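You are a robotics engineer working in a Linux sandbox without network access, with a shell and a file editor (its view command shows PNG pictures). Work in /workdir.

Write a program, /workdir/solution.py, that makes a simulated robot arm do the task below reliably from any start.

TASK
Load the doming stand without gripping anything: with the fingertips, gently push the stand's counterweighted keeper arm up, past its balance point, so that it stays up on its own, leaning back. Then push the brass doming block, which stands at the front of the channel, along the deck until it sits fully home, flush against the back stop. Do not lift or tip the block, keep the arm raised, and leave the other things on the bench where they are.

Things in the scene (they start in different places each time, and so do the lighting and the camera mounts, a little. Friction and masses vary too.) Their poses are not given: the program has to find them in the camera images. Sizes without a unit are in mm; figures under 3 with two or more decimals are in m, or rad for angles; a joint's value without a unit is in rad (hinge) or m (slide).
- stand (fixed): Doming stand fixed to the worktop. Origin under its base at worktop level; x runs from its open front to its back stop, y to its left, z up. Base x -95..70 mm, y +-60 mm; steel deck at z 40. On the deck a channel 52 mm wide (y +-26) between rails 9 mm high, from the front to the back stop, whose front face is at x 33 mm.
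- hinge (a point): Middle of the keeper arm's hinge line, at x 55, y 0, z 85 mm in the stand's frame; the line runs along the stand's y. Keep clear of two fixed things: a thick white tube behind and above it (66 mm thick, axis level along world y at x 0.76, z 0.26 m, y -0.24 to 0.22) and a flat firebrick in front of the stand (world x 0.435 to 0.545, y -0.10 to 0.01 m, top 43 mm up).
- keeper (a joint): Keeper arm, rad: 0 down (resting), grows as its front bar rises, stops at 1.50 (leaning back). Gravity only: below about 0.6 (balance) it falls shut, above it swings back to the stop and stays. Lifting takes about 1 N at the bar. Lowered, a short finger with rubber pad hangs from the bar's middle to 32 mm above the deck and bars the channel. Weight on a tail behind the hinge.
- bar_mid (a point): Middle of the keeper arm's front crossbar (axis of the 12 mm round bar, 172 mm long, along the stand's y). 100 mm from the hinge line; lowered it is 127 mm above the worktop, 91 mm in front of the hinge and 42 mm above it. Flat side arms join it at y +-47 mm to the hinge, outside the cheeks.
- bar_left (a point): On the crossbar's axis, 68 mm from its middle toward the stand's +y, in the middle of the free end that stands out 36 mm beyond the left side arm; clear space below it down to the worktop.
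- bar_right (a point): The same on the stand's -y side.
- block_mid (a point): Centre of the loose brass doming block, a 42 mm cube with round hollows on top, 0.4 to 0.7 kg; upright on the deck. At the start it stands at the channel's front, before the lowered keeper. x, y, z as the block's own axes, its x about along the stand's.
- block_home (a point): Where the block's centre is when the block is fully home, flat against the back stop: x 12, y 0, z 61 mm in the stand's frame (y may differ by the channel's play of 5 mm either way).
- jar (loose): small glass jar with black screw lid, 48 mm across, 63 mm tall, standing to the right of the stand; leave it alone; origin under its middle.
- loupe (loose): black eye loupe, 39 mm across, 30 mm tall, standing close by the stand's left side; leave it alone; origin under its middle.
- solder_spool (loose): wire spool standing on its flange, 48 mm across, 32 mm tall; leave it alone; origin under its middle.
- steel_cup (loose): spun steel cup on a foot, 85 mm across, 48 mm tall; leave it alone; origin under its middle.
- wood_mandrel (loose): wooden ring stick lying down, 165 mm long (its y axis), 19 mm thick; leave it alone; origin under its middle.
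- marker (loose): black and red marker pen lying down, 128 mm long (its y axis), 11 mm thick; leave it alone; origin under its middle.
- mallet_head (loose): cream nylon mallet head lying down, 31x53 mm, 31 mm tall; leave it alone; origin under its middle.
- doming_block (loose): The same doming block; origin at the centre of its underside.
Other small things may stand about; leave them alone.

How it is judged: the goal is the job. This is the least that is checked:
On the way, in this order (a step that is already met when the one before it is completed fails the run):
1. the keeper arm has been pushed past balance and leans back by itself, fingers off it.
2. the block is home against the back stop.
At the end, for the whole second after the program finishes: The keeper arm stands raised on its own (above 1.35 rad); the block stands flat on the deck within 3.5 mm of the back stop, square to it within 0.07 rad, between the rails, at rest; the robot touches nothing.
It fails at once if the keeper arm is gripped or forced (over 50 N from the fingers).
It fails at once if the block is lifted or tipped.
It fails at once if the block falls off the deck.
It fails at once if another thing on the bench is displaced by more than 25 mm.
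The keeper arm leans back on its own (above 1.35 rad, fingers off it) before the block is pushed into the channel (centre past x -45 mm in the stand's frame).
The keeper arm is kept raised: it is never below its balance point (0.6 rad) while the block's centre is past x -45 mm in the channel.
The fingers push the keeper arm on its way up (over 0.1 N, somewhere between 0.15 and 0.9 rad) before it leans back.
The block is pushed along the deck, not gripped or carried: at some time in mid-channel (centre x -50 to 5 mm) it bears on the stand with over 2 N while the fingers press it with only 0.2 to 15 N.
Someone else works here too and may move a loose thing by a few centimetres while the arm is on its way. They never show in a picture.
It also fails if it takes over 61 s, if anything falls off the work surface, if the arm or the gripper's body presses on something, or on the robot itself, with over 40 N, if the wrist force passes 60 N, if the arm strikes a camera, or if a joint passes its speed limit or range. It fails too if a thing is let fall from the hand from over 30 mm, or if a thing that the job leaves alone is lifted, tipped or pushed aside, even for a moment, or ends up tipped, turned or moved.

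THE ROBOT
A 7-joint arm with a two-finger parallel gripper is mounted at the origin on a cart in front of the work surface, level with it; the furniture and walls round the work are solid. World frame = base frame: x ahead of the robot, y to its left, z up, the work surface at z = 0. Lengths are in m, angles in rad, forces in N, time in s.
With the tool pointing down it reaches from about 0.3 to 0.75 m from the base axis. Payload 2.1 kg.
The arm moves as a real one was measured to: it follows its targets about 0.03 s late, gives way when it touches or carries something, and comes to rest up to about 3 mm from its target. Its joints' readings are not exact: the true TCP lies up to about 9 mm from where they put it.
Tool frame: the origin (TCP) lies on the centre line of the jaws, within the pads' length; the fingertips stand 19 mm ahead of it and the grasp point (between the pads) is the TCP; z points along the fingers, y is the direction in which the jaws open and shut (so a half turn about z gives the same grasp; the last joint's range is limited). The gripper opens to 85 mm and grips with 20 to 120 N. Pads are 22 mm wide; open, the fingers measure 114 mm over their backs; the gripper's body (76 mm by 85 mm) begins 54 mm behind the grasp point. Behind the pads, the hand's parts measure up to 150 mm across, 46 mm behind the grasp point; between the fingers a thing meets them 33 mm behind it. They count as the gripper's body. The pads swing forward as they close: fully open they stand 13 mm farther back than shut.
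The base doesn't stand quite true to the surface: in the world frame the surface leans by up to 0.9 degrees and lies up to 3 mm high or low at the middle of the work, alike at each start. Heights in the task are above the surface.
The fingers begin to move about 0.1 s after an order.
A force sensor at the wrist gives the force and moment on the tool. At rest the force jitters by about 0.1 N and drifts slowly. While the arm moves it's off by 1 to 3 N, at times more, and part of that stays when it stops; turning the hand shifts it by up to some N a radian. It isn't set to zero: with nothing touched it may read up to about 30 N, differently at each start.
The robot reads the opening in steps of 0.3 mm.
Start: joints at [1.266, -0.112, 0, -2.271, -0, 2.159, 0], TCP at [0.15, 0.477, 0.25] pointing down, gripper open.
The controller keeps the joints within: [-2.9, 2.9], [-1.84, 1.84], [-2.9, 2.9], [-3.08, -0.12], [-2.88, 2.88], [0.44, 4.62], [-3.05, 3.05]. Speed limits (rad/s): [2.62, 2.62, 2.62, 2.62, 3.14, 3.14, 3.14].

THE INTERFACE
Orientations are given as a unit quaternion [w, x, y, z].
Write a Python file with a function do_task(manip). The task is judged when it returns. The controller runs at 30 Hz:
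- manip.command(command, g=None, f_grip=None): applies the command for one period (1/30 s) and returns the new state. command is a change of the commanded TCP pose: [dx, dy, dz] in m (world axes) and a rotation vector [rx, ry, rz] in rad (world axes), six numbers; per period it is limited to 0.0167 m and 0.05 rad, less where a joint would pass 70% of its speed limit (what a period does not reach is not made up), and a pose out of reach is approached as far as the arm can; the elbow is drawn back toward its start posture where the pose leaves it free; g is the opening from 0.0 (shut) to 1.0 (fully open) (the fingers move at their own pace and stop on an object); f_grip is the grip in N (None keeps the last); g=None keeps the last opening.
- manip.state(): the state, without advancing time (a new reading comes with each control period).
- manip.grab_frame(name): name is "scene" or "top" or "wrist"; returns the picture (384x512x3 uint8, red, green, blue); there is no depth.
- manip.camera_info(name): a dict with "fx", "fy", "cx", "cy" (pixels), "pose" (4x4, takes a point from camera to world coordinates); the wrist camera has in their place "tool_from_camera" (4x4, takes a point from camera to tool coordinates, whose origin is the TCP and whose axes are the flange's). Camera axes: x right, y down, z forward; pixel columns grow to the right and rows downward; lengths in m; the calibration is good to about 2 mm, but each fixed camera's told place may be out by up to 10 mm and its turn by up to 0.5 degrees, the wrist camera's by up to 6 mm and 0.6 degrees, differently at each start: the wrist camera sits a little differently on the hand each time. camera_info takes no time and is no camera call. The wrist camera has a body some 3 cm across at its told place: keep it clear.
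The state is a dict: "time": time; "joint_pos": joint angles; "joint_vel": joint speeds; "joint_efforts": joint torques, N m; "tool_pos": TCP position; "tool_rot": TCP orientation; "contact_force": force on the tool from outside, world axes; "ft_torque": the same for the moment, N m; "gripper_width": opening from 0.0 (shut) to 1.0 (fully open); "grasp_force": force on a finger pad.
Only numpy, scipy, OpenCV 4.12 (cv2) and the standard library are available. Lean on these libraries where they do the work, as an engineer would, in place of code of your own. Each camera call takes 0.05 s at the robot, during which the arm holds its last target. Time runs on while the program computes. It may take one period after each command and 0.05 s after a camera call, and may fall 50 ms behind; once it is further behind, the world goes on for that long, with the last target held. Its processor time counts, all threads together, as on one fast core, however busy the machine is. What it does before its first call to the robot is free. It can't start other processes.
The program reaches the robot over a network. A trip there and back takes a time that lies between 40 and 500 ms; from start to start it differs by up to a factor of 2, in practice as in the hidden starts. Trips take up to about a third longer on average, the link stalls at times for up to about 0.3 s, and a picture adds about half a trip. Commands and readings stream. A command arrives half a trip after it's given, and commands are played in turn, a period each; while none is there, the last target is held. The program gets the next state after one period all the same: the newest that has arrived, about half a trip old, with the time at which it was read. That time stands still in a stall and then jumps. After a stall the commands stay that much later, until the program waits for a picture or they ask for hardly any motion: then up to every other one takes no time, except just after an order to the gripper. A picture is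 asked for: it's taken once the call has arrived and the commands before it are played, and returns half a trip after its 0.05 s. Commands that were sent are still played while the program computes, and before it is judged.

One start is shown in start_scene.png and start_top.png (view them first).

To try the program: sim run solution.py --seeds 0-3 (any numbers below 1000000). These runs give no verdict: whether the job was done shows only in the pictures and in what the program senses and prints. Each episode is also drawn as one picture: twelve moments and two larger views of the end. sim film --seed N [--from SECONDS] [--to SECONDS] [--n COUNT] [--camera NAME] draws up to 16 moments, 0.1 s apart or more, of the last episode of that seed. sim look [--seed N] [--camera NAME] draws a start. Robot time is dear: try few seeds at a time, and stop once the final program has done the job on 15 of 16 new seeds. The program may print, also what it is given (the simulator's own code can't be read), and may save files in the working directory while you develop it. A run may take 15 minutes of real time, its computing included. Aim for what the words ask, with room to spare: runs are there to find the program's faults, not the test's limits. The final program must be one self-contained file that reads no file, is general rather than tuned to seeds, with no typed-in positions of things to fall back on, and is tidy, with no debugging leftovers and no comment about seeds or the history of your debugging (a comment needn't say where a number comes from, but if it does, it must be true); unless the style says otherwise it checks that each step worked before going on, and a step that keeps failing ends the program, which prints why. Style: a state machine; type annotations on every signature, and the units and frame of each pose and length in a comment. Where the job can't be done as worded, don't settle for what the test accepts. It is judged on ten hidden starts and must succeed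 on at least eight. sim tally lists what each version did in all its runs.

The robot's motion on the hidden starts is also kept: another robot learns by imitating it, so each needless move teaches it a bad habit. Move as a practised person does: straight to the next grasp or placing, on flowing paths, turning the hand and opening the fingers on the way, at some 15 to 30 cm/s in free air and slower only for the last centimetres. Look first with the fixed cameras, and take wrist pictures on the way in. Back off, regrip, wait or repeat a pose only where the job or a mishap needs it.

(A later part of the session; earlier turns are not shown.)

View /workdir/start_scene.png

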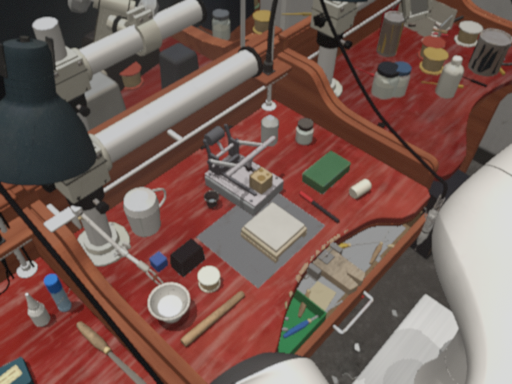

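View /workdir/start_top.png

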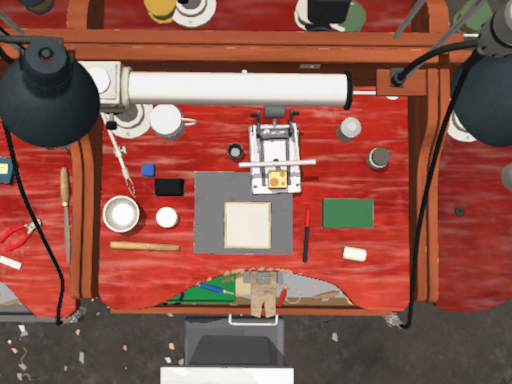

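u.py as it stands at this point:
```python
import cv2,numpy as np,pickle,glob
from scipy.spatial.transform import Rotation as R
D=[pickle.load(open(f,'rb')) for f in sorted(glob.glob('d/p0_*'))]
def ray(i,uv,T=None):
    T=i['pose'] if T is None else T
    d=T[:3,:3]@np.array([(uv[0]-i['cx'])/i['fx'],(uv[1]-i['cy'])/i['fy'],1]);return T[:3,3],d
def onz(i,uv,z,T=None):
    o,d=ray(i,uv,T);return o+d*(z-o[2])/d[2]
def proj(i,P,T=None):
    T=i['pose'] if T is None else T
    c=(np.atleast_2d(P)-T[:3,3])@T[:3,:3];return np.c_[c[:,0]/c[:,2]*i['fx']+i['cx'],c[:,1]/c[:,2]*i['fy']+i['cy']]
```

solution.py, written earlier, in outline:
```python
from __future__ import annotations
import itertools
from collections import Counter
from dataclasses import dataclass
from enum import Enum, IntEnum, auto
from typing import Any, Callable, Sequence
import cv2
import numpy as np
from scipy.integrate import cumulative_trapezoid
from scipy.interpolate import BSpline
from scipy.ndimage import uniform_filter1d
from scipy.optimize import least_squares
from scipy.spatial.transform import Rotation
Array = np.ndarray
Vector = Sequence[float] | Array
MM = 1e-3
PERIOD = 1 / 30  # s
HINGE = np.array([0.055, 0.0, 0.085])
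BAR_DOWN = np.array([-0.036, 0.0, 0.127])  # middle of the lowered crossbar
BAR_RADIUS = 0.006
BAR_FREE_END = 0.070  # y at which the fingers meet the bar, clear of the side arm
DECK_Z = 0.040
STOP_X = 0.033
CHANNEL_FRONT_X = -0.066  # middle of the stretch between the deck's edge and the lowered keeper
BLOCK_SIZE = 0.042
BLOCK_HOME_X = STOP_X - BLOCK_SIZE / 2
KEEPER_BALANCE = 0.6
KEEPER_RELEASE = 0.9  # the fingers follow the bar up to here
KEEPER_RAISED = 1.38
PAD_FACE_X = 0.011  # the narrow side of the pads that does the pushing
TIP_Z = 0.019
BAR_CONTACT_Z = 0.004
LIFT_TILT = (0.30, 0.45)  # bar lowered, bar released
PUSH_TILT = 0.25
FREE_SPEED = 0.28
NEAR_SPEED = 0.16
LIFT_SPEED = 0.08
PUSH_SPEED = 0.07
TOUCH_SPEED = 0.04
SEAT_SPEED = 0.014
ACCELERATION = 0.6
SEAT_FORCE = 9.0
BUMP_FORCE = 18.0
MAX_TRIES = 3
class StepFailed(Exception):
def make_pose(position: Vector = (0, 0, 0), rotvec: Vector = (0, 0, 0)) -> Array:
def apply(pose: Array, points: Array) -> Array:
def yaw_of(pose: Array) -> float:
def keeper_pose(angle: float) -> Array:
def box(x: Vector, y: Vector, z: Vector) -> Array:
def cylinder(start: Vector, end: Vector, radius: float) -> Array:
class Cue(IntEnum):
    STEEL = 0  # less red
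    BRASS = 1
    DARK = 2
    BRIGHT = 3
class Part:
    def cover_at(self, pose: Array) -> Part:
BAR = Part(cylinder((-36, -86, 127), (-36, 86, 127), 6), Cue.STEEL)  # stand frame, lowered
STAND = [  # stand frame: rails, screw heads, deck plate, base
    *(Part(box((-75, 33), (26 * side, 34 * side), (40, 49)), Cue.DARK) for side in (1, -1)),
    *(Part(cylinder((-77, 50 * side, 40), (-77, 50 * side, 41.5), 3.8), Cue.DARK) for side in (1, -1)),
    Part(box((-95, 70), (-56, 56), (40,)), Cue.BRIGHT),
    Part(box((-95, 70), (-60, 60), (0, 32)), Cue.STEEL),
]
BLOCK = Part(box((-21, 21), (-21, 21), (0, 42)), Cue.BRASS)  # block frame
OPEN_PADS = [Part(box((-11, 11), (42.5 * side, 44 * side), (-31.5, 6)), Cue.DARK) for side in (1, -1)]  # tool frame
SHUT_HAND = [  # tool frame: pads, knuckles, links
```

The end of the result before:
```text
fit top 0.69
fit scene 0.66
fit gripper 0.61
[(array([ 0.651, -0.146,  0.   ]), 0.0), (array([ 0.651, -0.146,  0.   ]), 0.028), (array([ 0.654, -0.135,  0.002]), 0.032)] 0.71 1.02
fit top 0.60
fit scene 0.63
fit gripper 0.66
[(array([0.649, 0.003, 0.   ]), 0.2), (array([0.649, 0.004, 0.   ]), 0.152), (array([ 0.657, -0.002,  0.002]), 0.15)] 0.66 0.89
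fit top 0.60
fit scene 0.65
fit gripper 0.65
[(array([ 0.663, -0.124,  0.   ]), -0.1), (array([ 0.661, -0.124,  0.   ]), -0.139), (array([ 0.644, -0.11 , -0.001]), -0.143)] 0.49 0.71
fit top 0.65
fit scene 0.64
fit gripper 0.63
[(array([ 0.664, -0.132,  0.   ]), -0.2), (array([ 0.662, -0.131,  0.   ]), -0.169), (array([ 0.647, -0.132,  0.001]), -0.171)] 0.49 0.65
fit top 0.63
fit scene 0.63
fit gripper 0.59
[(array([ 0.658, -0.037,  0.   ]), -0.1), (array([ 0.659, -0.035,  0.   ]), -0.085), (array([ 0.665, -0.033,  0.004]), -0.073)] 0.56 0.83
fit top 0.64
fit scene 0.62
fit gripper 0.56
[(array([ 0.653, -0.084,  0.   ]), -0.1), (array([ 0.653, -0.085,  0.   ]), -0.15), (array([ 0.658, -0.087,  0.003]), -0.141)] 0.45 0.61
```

```bash
cd /workdir; cat > an.py <<'E'
import pickle,sys,numpy as np
from solution import *
np.set_printoptions(suppress=True,linewidth=200)
fr,log=pickle.load(open('d/r_%s.pkl'%sys.argv[1],'rb'));a=int(sys.argv[2]);st=int(sys.argv[3])
marks={f[4] for f in fr};f0=fr[3][3]['contact_force']
for k,(c,s,tg,S) in enumerate(log):
    if k in marks: print('--pic');f0=[f for f in fr if f[4]==k][0][3]['contact_force']
    if k>=a and k%st==0:
        I=np.linalg.inv(S);print(k,round(s['time'],2),'cmd',(apply(I,tg[:3,3])*1e3).round(1),'meas',(apply(I,s['tool_pos'])*1e3).round(1),'v',round(np.linalg.norm(c[:3])*3e4),'F',((s['contact_force']-f0)@S[:3,:3]).round(1),'q',s['joint_pos'][[2,4,5]].round(2),abs(s['joint_vel']).max().round(2))
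E
cat solution.py devtail.py > dev.py; sim run dev.py --seeds 1-2
```

```text
seed 1: ran (13.67 s, 0.52 s of it while the program computed)
  peaks (forces smoothed over 0.04 s; joint_speed as a share of its limit): {'wrist_N': 12.21, 'joint_speed': 0.23}
  printed:
    fit gripper 0.66
    fit stand 0.60
    fit stand 0.64
    stand [0.6488 0.0036 0.    ] 0.152
    fit stand 0.69
    stand [ 0.6574 -0.0128  0.0033] 0.144
    fit block 0.86
    fit stand 0.56
    fit block 0.89
    stand [ 0.6583 -0.0148  0.0019] 0.146 block [-0.0659 -0.0002] -0.011
    felt True
    fit block 1.00
    fit stand 0.58
    fit block 1.00
    stand [ 0.6563 -0.0153  0.0022] 0.145 block [0.0162 0.0004] 0.0
    tag 72333
seed 2: ran (14.11 s, 0.46 s of it while the program computed)
  peaks (forces smoothed over 0.04 s; joint_speed as a share of its limit): {'wrist_N': 13.38, 'joint_speed': 0.22}
  printed:
    fit gripper 0.65
    fit stand 0.61
    fit stand 0.65
    stand [ 0.6609 -0.1237  0.    ] -0.138
    fit stand 0.59
    stand [ 0.653  -0.1301  0.0021] -0.152
    fit block 0.91
    fit stand 0.58
    fit block 0.89
    stand [ 0.6535 -0.1317  0.0019] -0.15 block [-0.0641  0.0012] -0.066
    felt True
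    fit block 0.90
    fit stand 0.61
    fit block 0.83
    stand [ 0.6531 -0.1317  0.0026] -0.15 block [0.0147 0.0018] 0.013
    tag 66490
seed 1 drawn, picture: /workdir/pics/film_11_1.png
seed 2 drawn, picture: /workdir/pics/film_11_2.png
2 run
```

View /workdir/pics/film_11_1.png

```bash
cd /workdir; python3 an.py 72333 80 3; python3 an.py 66490 230 2; python3 -c "
from u import *
rows=[]
for t in ('72333','66490'):
  fr,log=pickle.load(open('d/r_%s.pkl'%t,'rb'))
  z=lambda x,f:cv2.resize(x[...,::-1],None,fx=f,fy=f,interpolation=cv2.INTER_CUBIC)
  rows.append(np.hstack([z(f[1][70:230,150:310],3) for f in fr[1:] if f[0]=='scene']+[z(f[1][110:350,130:370],2) for f in fr[-2:] if f[0]=='wrist']))
cv2.imwrite('z.png',np.vstack(rows))"
```

View /workdir/z.png

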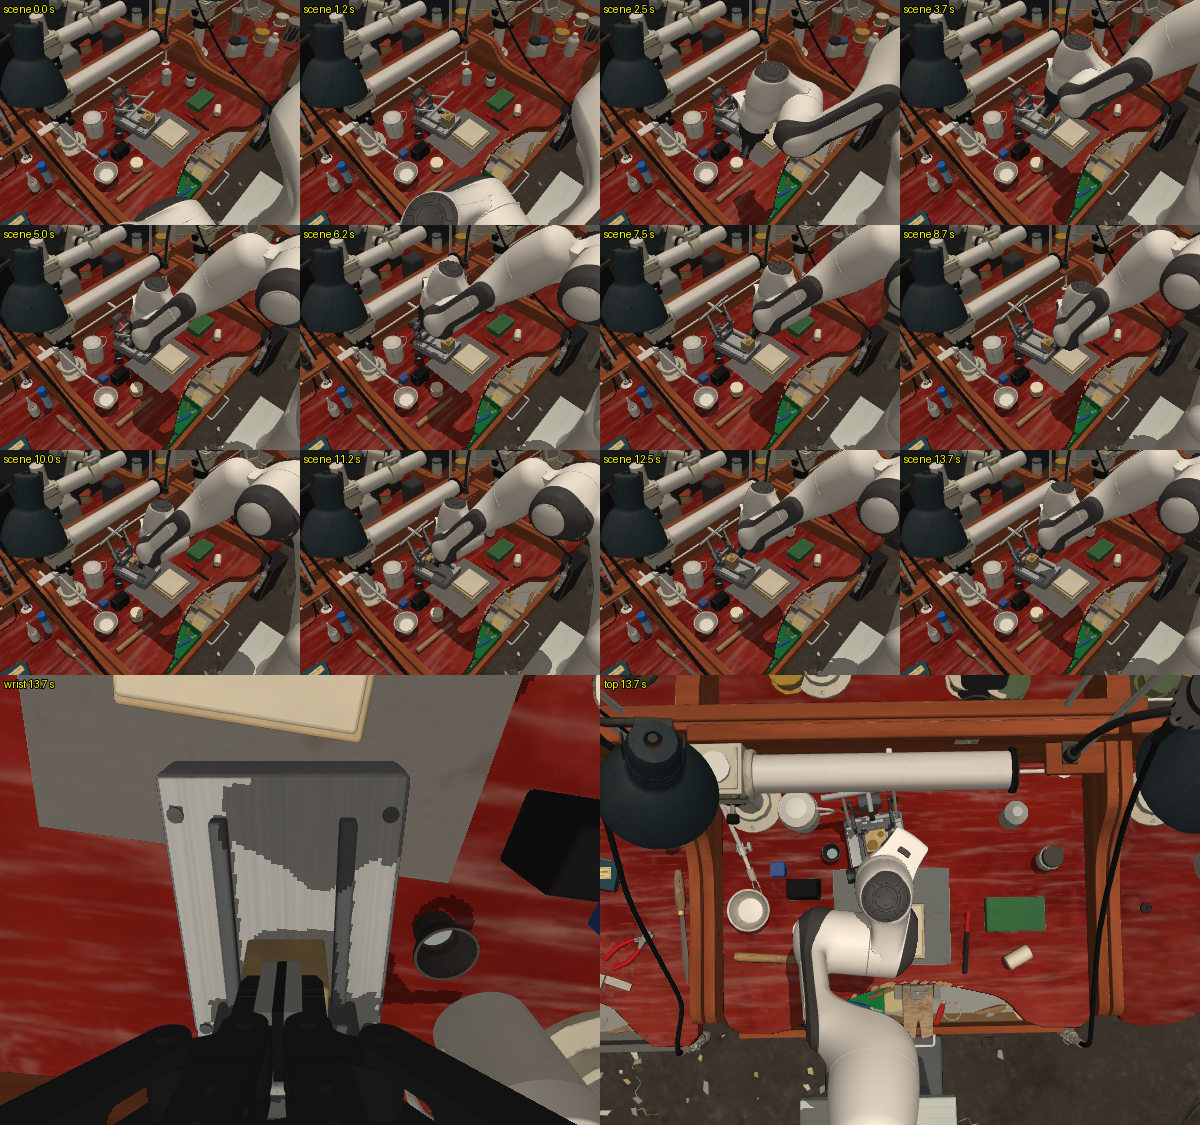

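```text
--pic
--pic
81 3.73 cmd [-121.6   75.5  197.1] meas [-122.4   76.5  197.5] v 0 F [ 0.3 -0.3 -0.2] q [-0.38 -0.05  2.71] 0.0
84 3.83 cmd [-121.2   75.4  196.4] meas [-122.4   76.5  197.5] v 23 F [ 0.3 -0.3 -0.3] q [-0.38 -0.05  2.71] 0.09
87 3.93 cmd [-119.6   75.2  193.3] meas [-122.3   76.5  196.8] v 65 F [-0.4 -0.2 -0. ] q [-0.37 -0.04  2.71] 0.12
90 4.03 cmd [-115.7   74.5  185.8] meas [-120.7   76.   192.6] v 127 F [-0.4  0.2  0.6] q [-0.36 -0.03  2.72] 0.24
93 4.12 cmd [-109.1   73.5  173.5] meas [-117.1   75.3  185. ] v 157 F [ 0.1 -0.9  1.8] q [-0.35 -0.01  2.74] 0.44
96 4.23 cmd [-101.6   72.4  159.6] meas [-108.5   74.   168.2] v 160 F [ 0.4 -1.2 -0.2] q [-0.34  0.04  2.78] 0.61
99 4.33 cmd [-94.   71.4 145.5] meas [-100.9   73.   153.5] v 160 F [ 0.4 -0.7 -0.1] q [-0.32  0.08  2.82] 0.58
102 4.42 cmd [-86.2  70.5 131.6] meas [-93.1  72.2 139.5] v 159 F [ 0.  -1.6  1.1] q [-0.3   0.13  2.84] 0.5
105 4.53 cmd [-78.1  70.1 118.8] meas [-85.5  71.3 126.7] v 130 F [ 1.7 -0.3  0.6] q [-0.27  0.17  2.87] 0.5
108 4.62 cmd [-70.3  70.  110.8] meas [-78.3  70.8 115.6] v 78 F [ 1.3 -1.1 -0.2] q [-0.25  0.2   2.89] 0.39
111 4.72 cmd [-63.5  70.  109.6] meas [-70.6  71.1 108.7] v 61 F [ 0.4 -0.8 -0.4] q [-0.23  0.21  2.89] 0.27
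114 4.83 cmd [-58.7  70.  113.1] meas [-61.9  70.9 108.7] v 57 F [ 0.6 -0.5 -0.5] q [-0.21  0.21  2.89] 0.2
117 4.92 cmd [-56.5  70.  118. ] meas [-57.4  71.  113.2] v 48 F [ 0.3 -0.5 -0.8] q [-0.21  0.21  2.88] 0.2
120 5.03 cmd [-54.9  70.  122.2] meas [-55.2  70.9 119. ] v 42 F [ 0.4 -0.9  0.2] q [-0.21  0.19  2.86] 0.15
123 5.12 cmd [-53.1  70.  126.1] meas [-54.4  70.9 123.5] v 49 F [ 0.4 -0.8  0.6] q [-0.2   0.18  2.85] 0.1
126 5.23 cmd [-50.6  70.  130.9] meas [-53.1  71.  126.6] v 66 F [-1.3  0.3 -0.6] q [-0.2   0.17  2.84] 0.08
129 5.33 cmd [-46.9  70.  136.9] meas [-51.4  71.  130.1] v 78 F [-3.7 -0.8 -0.1] q [-0.19  0.17  2.84] 0.08
132 5.43 cmd [-42.3  70.  143.4] meas [-47.3  71.  137.9] v 80 F [-2.8 -0.9 -0.5] q [-0.19  0.16  2.84] 0.09
135 5.53 cmd [-37.1  70.  149.4] meas [-42.7  71.  145.1] v 80 F [-3.  -0.9  2.5] q [-0.18  0.16  2.84] 0.08
138 5.63 cmd [-31.4  70.  155.1] meas [-37.4  71.  151.7] v 80 F [-2.  -0.1  1.3] q [-0.17  0.15  2.84] 0.11
141 5.73 cmd [-25.3  70.  160.2] meas [-31.4  71.  157.5] v 80 F [-1.6  0.2  0.7] q [-0.16  0.15  2.85] 0.12
144 5.83 cmd [-18.7  70.  164.8] meas [-25.5  71.1 162.7] v 80 F [-1.1 -0.5  0.4] q [-0.16  0.15  2.85] 0.13
147 5.93 cmd [-11.8  70.  168.9] meas [-18.3  71.2 167.3] v 80 F [-0.4 -0.6 -0.1] q [-0.15  0.15  2.85] 0.16
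150 6.03 cmd [ -4.7  70.  172.3] meas [-11.1  71.2 170.9] v 80 F [-0.2 -1.3  1. ] q [-0.14  0.15  2.86] 0.17
153 6.13 cmd [  2.8  70.  175.2] meas [ -3.8  71.1 174.2] v 79 F [ 0.6 -0.1 -0.2] q [-0.13  0.15  2.87] 0.17
156 6.23 cmd [  9.9  70.  177.4] meas [  3.7  71.  176.9] v 54 F [-0.1  0.4  0.2] q [-0.12  0.15  2.87] 0.18
159 6.32 cmd [ 13.7  70.  178.4] meas [  9.5  70.9 178.4] v 12 F [ 0.  -0.4 -0.4] q [-0.12  0.15  2.88] 0.15
162 6.43 cmd [ 14.3  70.  178.6] meas [ 13.7  71.  178.6] v 0 F [ 1.  -0.   0.1] q [-0.11  0.15  2.88] 0.05
165 6.53 cmd [ 13.9  70.  178.6] meas [ 13.9  71.  178.5] v 18 F [ 0.3 -0.5 -0.1] q [-0.1   0.15  2.88] 0.04
168 6.62 cmd [ 10.6  69.9 178.4] meas [ 13.8  71.  178.4] v 70 F [ 0.6 -0.3  0. ] q [-0.1   0.15  2.88] 0.05
171 6.73 cmd [  1.7  69.4 177.7] meas [ 11.   70.8 177.2] v 130 F [ 0.7 -1.5  0.7] q [-0.1   0.14  2.88] 0.14
174 6.83 cmd [-13.   67.2 176. ] meas [  1.7  70.5 175.5] v 190 F [ 0.7  0.  -1.5] q [-0.1   0.13  2.86] 0.28
177 6.93 cmd [-32.9  61.6 172.4] meas [-16.1  68.2 174.2] v 247 F [-0.9  0.7  0.4] q [-0.1   0.12  2.83] 0.4
180 7.03 cmd [-55.6  50.9 166.3] meas [-37.7  61.6 170.8] v 273 F [1.  0.6 0.7] q [-0.1   0.11  2.79] 0.48
183 7.13 cmd [-76.4  36.4 158.6] meas [-61.4  48.9 164.2] v 240 F [-0.3  2.4  1.7] q [-0.11  0.1   2.77] 0.49
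186 7.23 cmd [-91.6  22.2 151.2] meas [-82.2  31.8 156.1] v 181 F [-0.6 -1.5 -1.3] q [-0.11  0.11  2.76] 0.39
189 7.33 cmd [-101.5   11.   145.5] meas [-95.3  18.  149.2] v 121 F [-1.3 -2.1  0.1] q [-0.12  0.12  2.76] 0.38
192 7.42 cmd [-107.3    3.6  141.8] meas [-103.9    8.3  143.6] v 60 F [-0.3 -1.1 -0.3] q [-0.12  0.13  2.76] 0.26
195 7.53 cmd [-109.7    0.5  140.2] meas [-108.5    2.1  140.4] v 13 F [-0.2 -1.2 -0.5] q [-0.12  0.14  2.76] 0.13
--pic
198 7.99 cmd [-110.6    2.3  141.4] meas [-110.3    3.1  141.3] v 0 F [ 0.1  0.2 -0.3] q [-0.11  0.14  2.76] 0.0
201 8.09 cmd [-110.7    2.3  141. ] meas [-110.3    3.1  141.3] v 18 F [-0.1  0.2 -0.3] q [-0.11  0.14  2.76] 0.02
204 8.19 cmd [-111.4    2.1  137.7] meas [-110.6    3.3  141. ] v 68 F [ 0.2  0.8 -0.4] q [-0.11  0.14  2.76] 0.06
207 8.28 cmd [-113.1    1.5  129. ] meas [-112.     3.2  138.8] v 128 F [-0.6  0.6  0.7] q [-0.1   0.14  2.77] 0.12
210 8.38 cmd [-115.5    0.7  115.2] meas [-114.8    2.6  128.6] v 158 F [-0.5  0.5  1.7] q [-0.1   0.15  2.79] 0.35
213 8.48 cmd [-117.5    0.    99.4] meas [-117.7    1.6  111.9] v 154 F [ 0.3  0.9 -1.3] q [-0.08  0.18  2.84] 0.48
216 8.57 cmd [-117.8   -0.2   85.1] meas [-119.3    0.9   95.6] v 115 F [ 0.2  0.6 -1.7] q [-0.07  0.2   2.88] 0.44
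219 8.68 cmd [-115.8   -0.2   75.8] meas [-119.5    0.9   80.1] v 58 F [-0.5  0.5 -2.3] q [-0.05  0.22  2.92] 0.31
222 8.78 cmd [-111.6   -0.2   72.9] meas [-117.1    1.1   72.4] v 54 F [-0.5  0.5 -2. ] q [-0.04  0.23  2.94] 0.18
225 8.88 cmd [-106.2   -0.2   72.7] meas [-111.7    0.8   71.9] v 47 F [-0.7  0.  -1.1] q [-0.03  0.23  2.94] 0.18
228 8.99 cmd [-101.8   -0.2   72.7] meas [-104.8    1.    74. ] v 42 F [-0.2  0.2 -0.6] q [-0.03  0.23  2.93] 0.16
231 9.08 cmd [-97.4  -0.2  72.6] meas [-101.6    1.1   73.8] v 50 F [-1.  -0.1 -0.3] q [-0.03  0.22  2.92] 0.12
234 9.18 cmd [-92.   -0.2  72.3] meas [-97.5   0.8  73.5] v 61 F [-1.4  0.5  0.5] q [-0.03  0.22  2.92] 0.15
237 9.29 cmd [-85.7  -0.2  72. ] meas [-91.4   1.   73.2] v 66 F [-1.2  1.2  0.4] q [-0.03  0.21  2.91] 0.21
240 9.39 cmd [-79.1  -0.2  71.7] meas [-84.6   1.   73. ] v 69 F [-1.9  0.4 -0.3] q [-0.03  0.2   2.9 ] 0.23
243 9.48 cmd [-72.2  -0.2  71.3] meas [-78.4   1.   72.6] v 70 F [-1.1  0.7 -0.1] q [-0.03  0.19  2.9 ] 0.22
246 9.58 cmd [-65.2  -0.1  71. ] meas [-72.1   0.9  72.1] v 70 F [-1.8  1.2  1.1] q [-0.03  0.19  2.89] 0.22
249 9.68 cmd [-58.2  -0.1  70.6] meas [-65.2   0.9  72. ] v 69 F [-1.1 -0.   0.5] q [-0.02  0.18  2.88] 0.25
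252 9.78 cmd [-51.4  -0.1  70.3] meas [-58.1   0.9  71.7] v 67 F [-1.5 -0.2  1. ] q [-0.02  0.17  2.87] 0.25
255 9.89 cmd [-44.8  -0.   70. ] meas [-50.7   0.9  71.1] v 63 F [-1.3  0.1  0.3] q [-0.02  0.17  2.86] 0.24
258 9.99 cmd [-38.8  -0.   69.7] meas [-44.2   0.9  70.8] v 55 F [-1.4  0.5 -0.3] q [-0.02  0.16  2.85] 0.22
261 10.09 cmd [-33.8  -0.   69.5] meas [-38.3   0.9  70.5] v 40 F [-0.5  0.4  0.2] q [-0.02  0.16  2.84] 0.2
264 10.19 cmd [-30.4   0.   69.3] meas [-33.5   0.9  70.2] v 25 F [-0.7  0.9  0.8] q [-0.02  0.15  2.84] 0.15
267 10.28 cmd [-28.2  -0.   69.2] meas [-30.6   1.   70. ] v 17 F [-0.6 -0.2  0.3] q [-0.02  0.15  2.83] 0.09
270 10.38 cmd [-26.7   0.   69.2] meas [-28.7   1.1  69.9] v 14 F [-1.   0.2  0.3] q [-0.02  0.14  2.83] 0.05
273 10.49 cmd [-25.3   0.   69.2] meas [-27.4   1.2  70. ] v 14 F [-1.1  0.4  0.2] q [-0.02  0.14  2.83] 0.05
276 10.57 cmd [-23.9   0.   69.2] meas [-26.4   1.1  70. ] v 14 F [-1.4  0.6 -0.2] q [-0.02  0.14  2.83] 0.05
279 10.69 cmd [-22.5   0.   69.2] meas [-24.6   1.1  70. ] v 14 F [-1.5  0.   0.1] q [-0.01  0.14  2.82] 0.05
282 10.79 cmd [-21.1   0.   69.2] meas [-24.2   1.1  70.1] v 14 F [-3.7  0.3  1.2] q [-0.01  0.13  2.82] 0.05
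285 10.88 cmd [-19.7   0.   69.2] meas [-24.    1.1  70.1] v 14 F [-6.1  0.3  3.4] q [-0.01  0.13  2.81] 0.05
288 10.99 cmd [-18.3   0.   69.2] meas [-23.8   1.   70.1] v 14 F [-8.5  0.5  4.4] q [-0.01  0.13  2.81] 0.05
291 11.09 cmd [-17.4   0.   69.2] meas [-23.7   1.   70.2] v 2 F [-11.1   0.5   5.6] q [-0.01  0.12  2.8 ] 0.05
294 11.19 cmd [-18.3   0.   69.2] meas [-23.7   1.   70.2] v 32 F [-10.8   0.8   5.3] q [-0.01  0.12  2.8 ] 0.02
297 11.29 cmd [-23.1   0.   70.4] meas [-23.8   0.9  70.1] v 84 F [-8.4  0.6  5.4] q [-0.    0.12  2.8 ] 0.03
300 11.39 cmd [-31.2   0.   76. ] meas [-24.6   0.9  70.6] v 128 F [ 1.1  0.2 -1.7] q [-0.    0.12  2.81] 0.18
303 11.48 cmd [-38.4   0.   87.9] meas [-29.6   0.8  74.5] v 156 F [ 0.2  0.6 -3.2] q [0.   0.12 2.82] 0.36
306 11.59 cmd [-42.9   0.  103. ] meas [-38.    0.4  89.8] v 158 F [-2.3  0.8 -1.8] q [0.   0.12 2.81] 0.55
309 11.68 cmd [-45.2   0.  118. ] meas [-42.4   0.9 107.6] v 131 F [-1.9 -0.6 -0.7] q [0.   0.11 2.78] 0.47
312 11.79 cmd [-46.1   0.  129.2] meas [-44.3   1.5 125. ] v 73 F [0.4 0.7 0.4] q [0.   0.11 2.74] 0.28
315 11.89 cmd [-46.3   0.  134.6] meas [-45.1   1.6 133.9] v 20 F [-0.2  1.1  0.9] q [0.   0.1  2.72] 0.13
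318 11.99 cmd [-46.4   0.  135.7] meas [-45.5   1.5 136.6] v 0 F [ 0.1 -0.1 -0. ] q [0.   0.1  2.71] 0.02
--pic
--pic
--pic
230 9.13 cmd [-111.1    1.2   73.2] meas [-115.9    2.2   72.6] v 53 F [-0.6 -1.  -2.1] q [-0.06  0.11  2.94] 0.19
232 9.21 cmd [-107.5    1.2   72.7] meas [-111.9    2.2   71.5] v 54 F [ 0.1 -0.  -2.3] q [-0.06  0.11  2.94] 0.18
234 9.28 cmd [-104.     1.2   72.7] meas [-107.3    2.2   72.9] v 46 F [ 0.4 -0.4 -0.8] q [-0.06  0.11  2.93] 0.2
236 9.34 cmd [-101.1    1.2   72.7] meas [-103.7    2.3   73.9] v 42 F [0.4 0.3 0.5] q [-0.05  0.11  2.92] 0.18
238 9.41 cmd [-98.3   1.2  72.6] meas [-101.4    2.3   73.9] v 44 F [-0.7  0.2  0.1] q [-0.05  0.11  2.92] 0.12
240 9.47 cmd [-95.2   1.2  72.5] meas [-99.6   2.2  73.7] v 51 F [-1.5 -0.2  0.9] q [-0.05  0.11  2.91] 0.11
242 9.53 cmd [-91.7   1.2  72.4] meas [-97.    2.2  73.6] v 58 F [-1.8 -0.7  1.1] q [-0.05  0.11  2.91] 0.14
244 9.6 cmd [-87.7   1.1  72.2] meas [-93.6   2.2  73.5] v 64 F [-1.5 -1.1  0.7] q [-0.05  0.11  2.91] 0.19
246 9.62 cmd [-83.4   1.   71.9] meas [-92.6   2.2  73.5] v 66 F [-2.2 -0.6  0.9] q [-0.05  0.11  2.91] 0.21
248 9.73 cmd [-78.9   0.9  71.7] meas [-85.9   2.2  73.1] v 68 F [ 0.4 -0.7  0.3] q [-0.05  0.1   2.9 ] 0.13
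250 9.81 cmd [-74.4   0.8  71.5] meas [-84.8   2.1  72.5] v 69 F [-2.2 -0.2  0.6] q [-0.05  0.1   2.9 ] 0.04
252 9.86 cmd [-69.8   0.7  71.3] meas [-83.6   2.1  72.5] v 70 F [-2.4 -0.2  0.1] q [-0.05  0.1   2.9 ] 0.12
254 9.94 cmd [-65.1   0.6  71. ] meas [-78.6   2.2  72.6] v 70 F [-2.5 -0.9  0.7] q [-0.04  0.1   2.89] 0.28
256 10.01 cmd [-60.5   0.5  70.8] meas [-72.7   2.   72.7] v 70 F [-2.2  0.4  2.1] q [-0.04  0.1   2.88] 0.31
258 10.07 cmd [-55.8   0.4  70.6] meas [-67.9   1.9  72.4] v 69 F [-1.1 -0.6  2. ] q [-0.04  0.09  2.88] 0.28
260 10.13 cmd [-51.3   0.3  70.3] meas [-63.2   1.7  71.8] v 67 F [-1.2 -0.8  1. ] q [-0.04  0.09  2.87] 0.24
262 10.19 cmd [-46.8   0.2  70.1] meas [-59.4   1.6  71.4] v 65 F [-2.  -0.8  0.9] q [-0.04  0.09  2.86] 0.23
264 10.27 cmd [-42.6   0.1  69.9] meas [-54.5   1.5  71.3] v 61 F [-1.3 -0.8  1.1] q [-0.04  0.09  2.86] 0.24
266 10.33 cmd [-38.7   0.1  69.7] meas [-50.    1.4  71.3] v 54 F [-1.2 -0.3  0.8] q [-0.04  0.09  2.85] 0.25
268 10.41 cmd [-35.2   0.   69.5] meas [-45.    1.3  71.1] v 45 F [-1.6 -0.4  1.2] q [-0.04  0.08  2.84] 0.24
270 10.47 cmd [-32.4   0.   69.4] meas [-41.4   1.3  70.8] v 34 F [-1.9 -0.2  0.8] q [-0.04  0.08  2.84] 0.23
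272 10.53 cmd [-30.3   0.   69.3] meas [-37.7   1.2  70.5] v 24 F [-1.3  0.1  0.6] q [-0.04  0.08  2.83] 0.2
274 10.61 cmd [-28.8  -0.   69.2] meas [-34.1   1.1  70.2] v 18 F [-0.9 -0.4  0.5] q [-0.03  0.08  2.83] 0.16
276 10.68 cmd [-27.6   0.   69.2] meas [-31.8   1.1  70.1] v 15 F [-0.7  0.5  0.7] q [-0.03  0.08  2.82] 0.11
278 10.74 cmd [-26.7  -0.   69.2] meas [-30.2   1.1  70. ] v 14 F [-1.1  0.   0.8] q [-0.03  0.08  2.82] 0.08
280 10.81 cmd [-25.7  -0.   69.2] meas [-29.1   1.1  70.1] v 14 F [-1.4 -0.1  1. ] q [-0.03  0.08  2.82] 0.05
282 10.87 cmd [-24.8  -0.   69.2] meas [-28.4   1.1  70.1] v 14 F [-1.7 -0.4  0.9] q [-0.03  0.07  2.82] 0.05
284 10.93 cmd [-23.9  -0.   69.2] meas [-27.6   1.1  70.1] v 14 F [-1.4 -0.5  1.2] q [-0.03  0.07  2.82] 0.05
286 11.0 cmd [-22.9  -0.   69.2] meas [-26.6   1.2  70.1] v 14 F [-1.4 -0.3  1. ] q [-0.03  0.07  2.81] 0.05
288 11.07 cmd [-22.    0.   69.2] meas [-25.5   1.1  70.1] v 14 F [-1.3 -0.1  1.4] q [-0.03  0.07  2.81] 0.06
290 11.13 cmd [-21.1   0.   69.2] meas [-24.7   1.1  70.2] v 14 F [-1.6 -0.   1.2] q [-0.03  0.07  2.81] 0.05
292 11.21 cmd [-20.1  -0.   69.2] meas [-23.8   1.1  70.1] v 14 F [-4.5 -0.3  4.5] q [-0.03  0.07  2.81] 0.06
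294 11.28 cmd [-19.2   0.   69.2] meas [-23.8   1.1  70.2] v 14 F [-3.9  0.   2.1] q [-0.03  0.07  2.8 ] 0.05
296 11.33 cmd [-18.3  -0.   69.2] meas [-23.7   1.1  70.2] v 14 F [-6.6 -0.2  4.1] q [-0.02  0.07  2.8 ] 0.05
298 11.4 cmd [-17.4   0.   69.2] meas [-23.6   1.1  70.3] v 11 F [-6.9 -0.3  3.9] q [-0.02  0.06  2.8 ] 0.05
300 11.47 cmd [-16.7  -0.   69.2] meas [-23.5   1.1  70.3] v 6 F [-9.4 -0.6  5.4] q [-0.02  0.06  2.79] 0.05
302 11.53 cmd [-16.5   0.   69.2] meas [-23.4   1.1  70.4] v 2 F [-10.4  -0.3   5.8] q [-0.02  0.06  2.79] 0.05
304 11.61 cmd [-16.8  -0.   69.2] meas [-23.3   1.1  70.4] v 18 F [-11.8   0.    6.3] q [-0.02  0.06  2.79] 0.04
306 11.67 cmd [-18.5   0.   69.4] meas [-23.3   1.1  70.4] v 50 F [-11.9  -0.2   6.6] q [-0.02  0.06  2.79] 0.02
308 11.73 cmd [-22.3  -0.   70.4] meas [-23.3   1.   70.4] v 84 F [-11.7  -0.4   6.4] q [-0.02  0.06  2.79] 0.01
310 11.81 cmd [-27.7  -0.   73.3] meas [-23.4   1.1  70.3] v 114 F [-9.9 -0.3  6.8] q [-0.02  0.06  2.79] 0.01
312 11.88 cmd [-33.3  -0.   79. ] meas [-23.8   1.1  70.4] v 139 F [-1.9 -0.2  0.4] q [-0.02  0.06  2.79] 0.12
314 11.94 cmd [-38.    0.   87.3] meas [-24.7   1.   71.2] v 156 F [ 1.6 -0.3 -0.6] q [-0.02  0.06  2.8 ] 0.22
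316 11.99 cmd [-41.5   0.   97.2] meas [-27.7   0.9  73.1] v 160 F [ 0.7 -0.3 -1. ] q [-0.02  0.06  2.81] 0.34
318 12.07 cmd [-43.7  -0.  107.6] meas [-34.2   0.9  80.6] v 154 F [ 0.2  0.2 -2.4] q [-0.02  0.06  2.81] 0.5
320 12.14 cmd [-45.1  -0.  117.5] meas [-39.3   1.   93.8] v 132 F [-0.5  0.2 -2. ] q [-0.02  0.05  2.79] 0.55
322 12.21 cmd [-45.8   0.  125.7] meas [-42.4   1.3 106.9] v 96 F [ 0.8 -1.   0.2] q [-0.02  0.05  2.77] 0.47
324 12.28 cmd [-46.2   0.  131.4] meas [-44.1   1.5 118.6] v 55 F [ 0.6 -1.2  1. ] q [-0.02  0.05  2.75] 0.35
326 12.33 cmd [-46.3   0.  134.5] meas [-44.8   1.6 126.5] v 22 F [0.6 0.2 1. ] q [-0.02  0.05  2.73] 0.26
328 12.4 cmd [-46.4  -0.  135.6] meas [-45.4   1.5 132.5] v 3 F [-0.2  0.4  1.1] q [-0.02  0.05  2.71] 0.16
```

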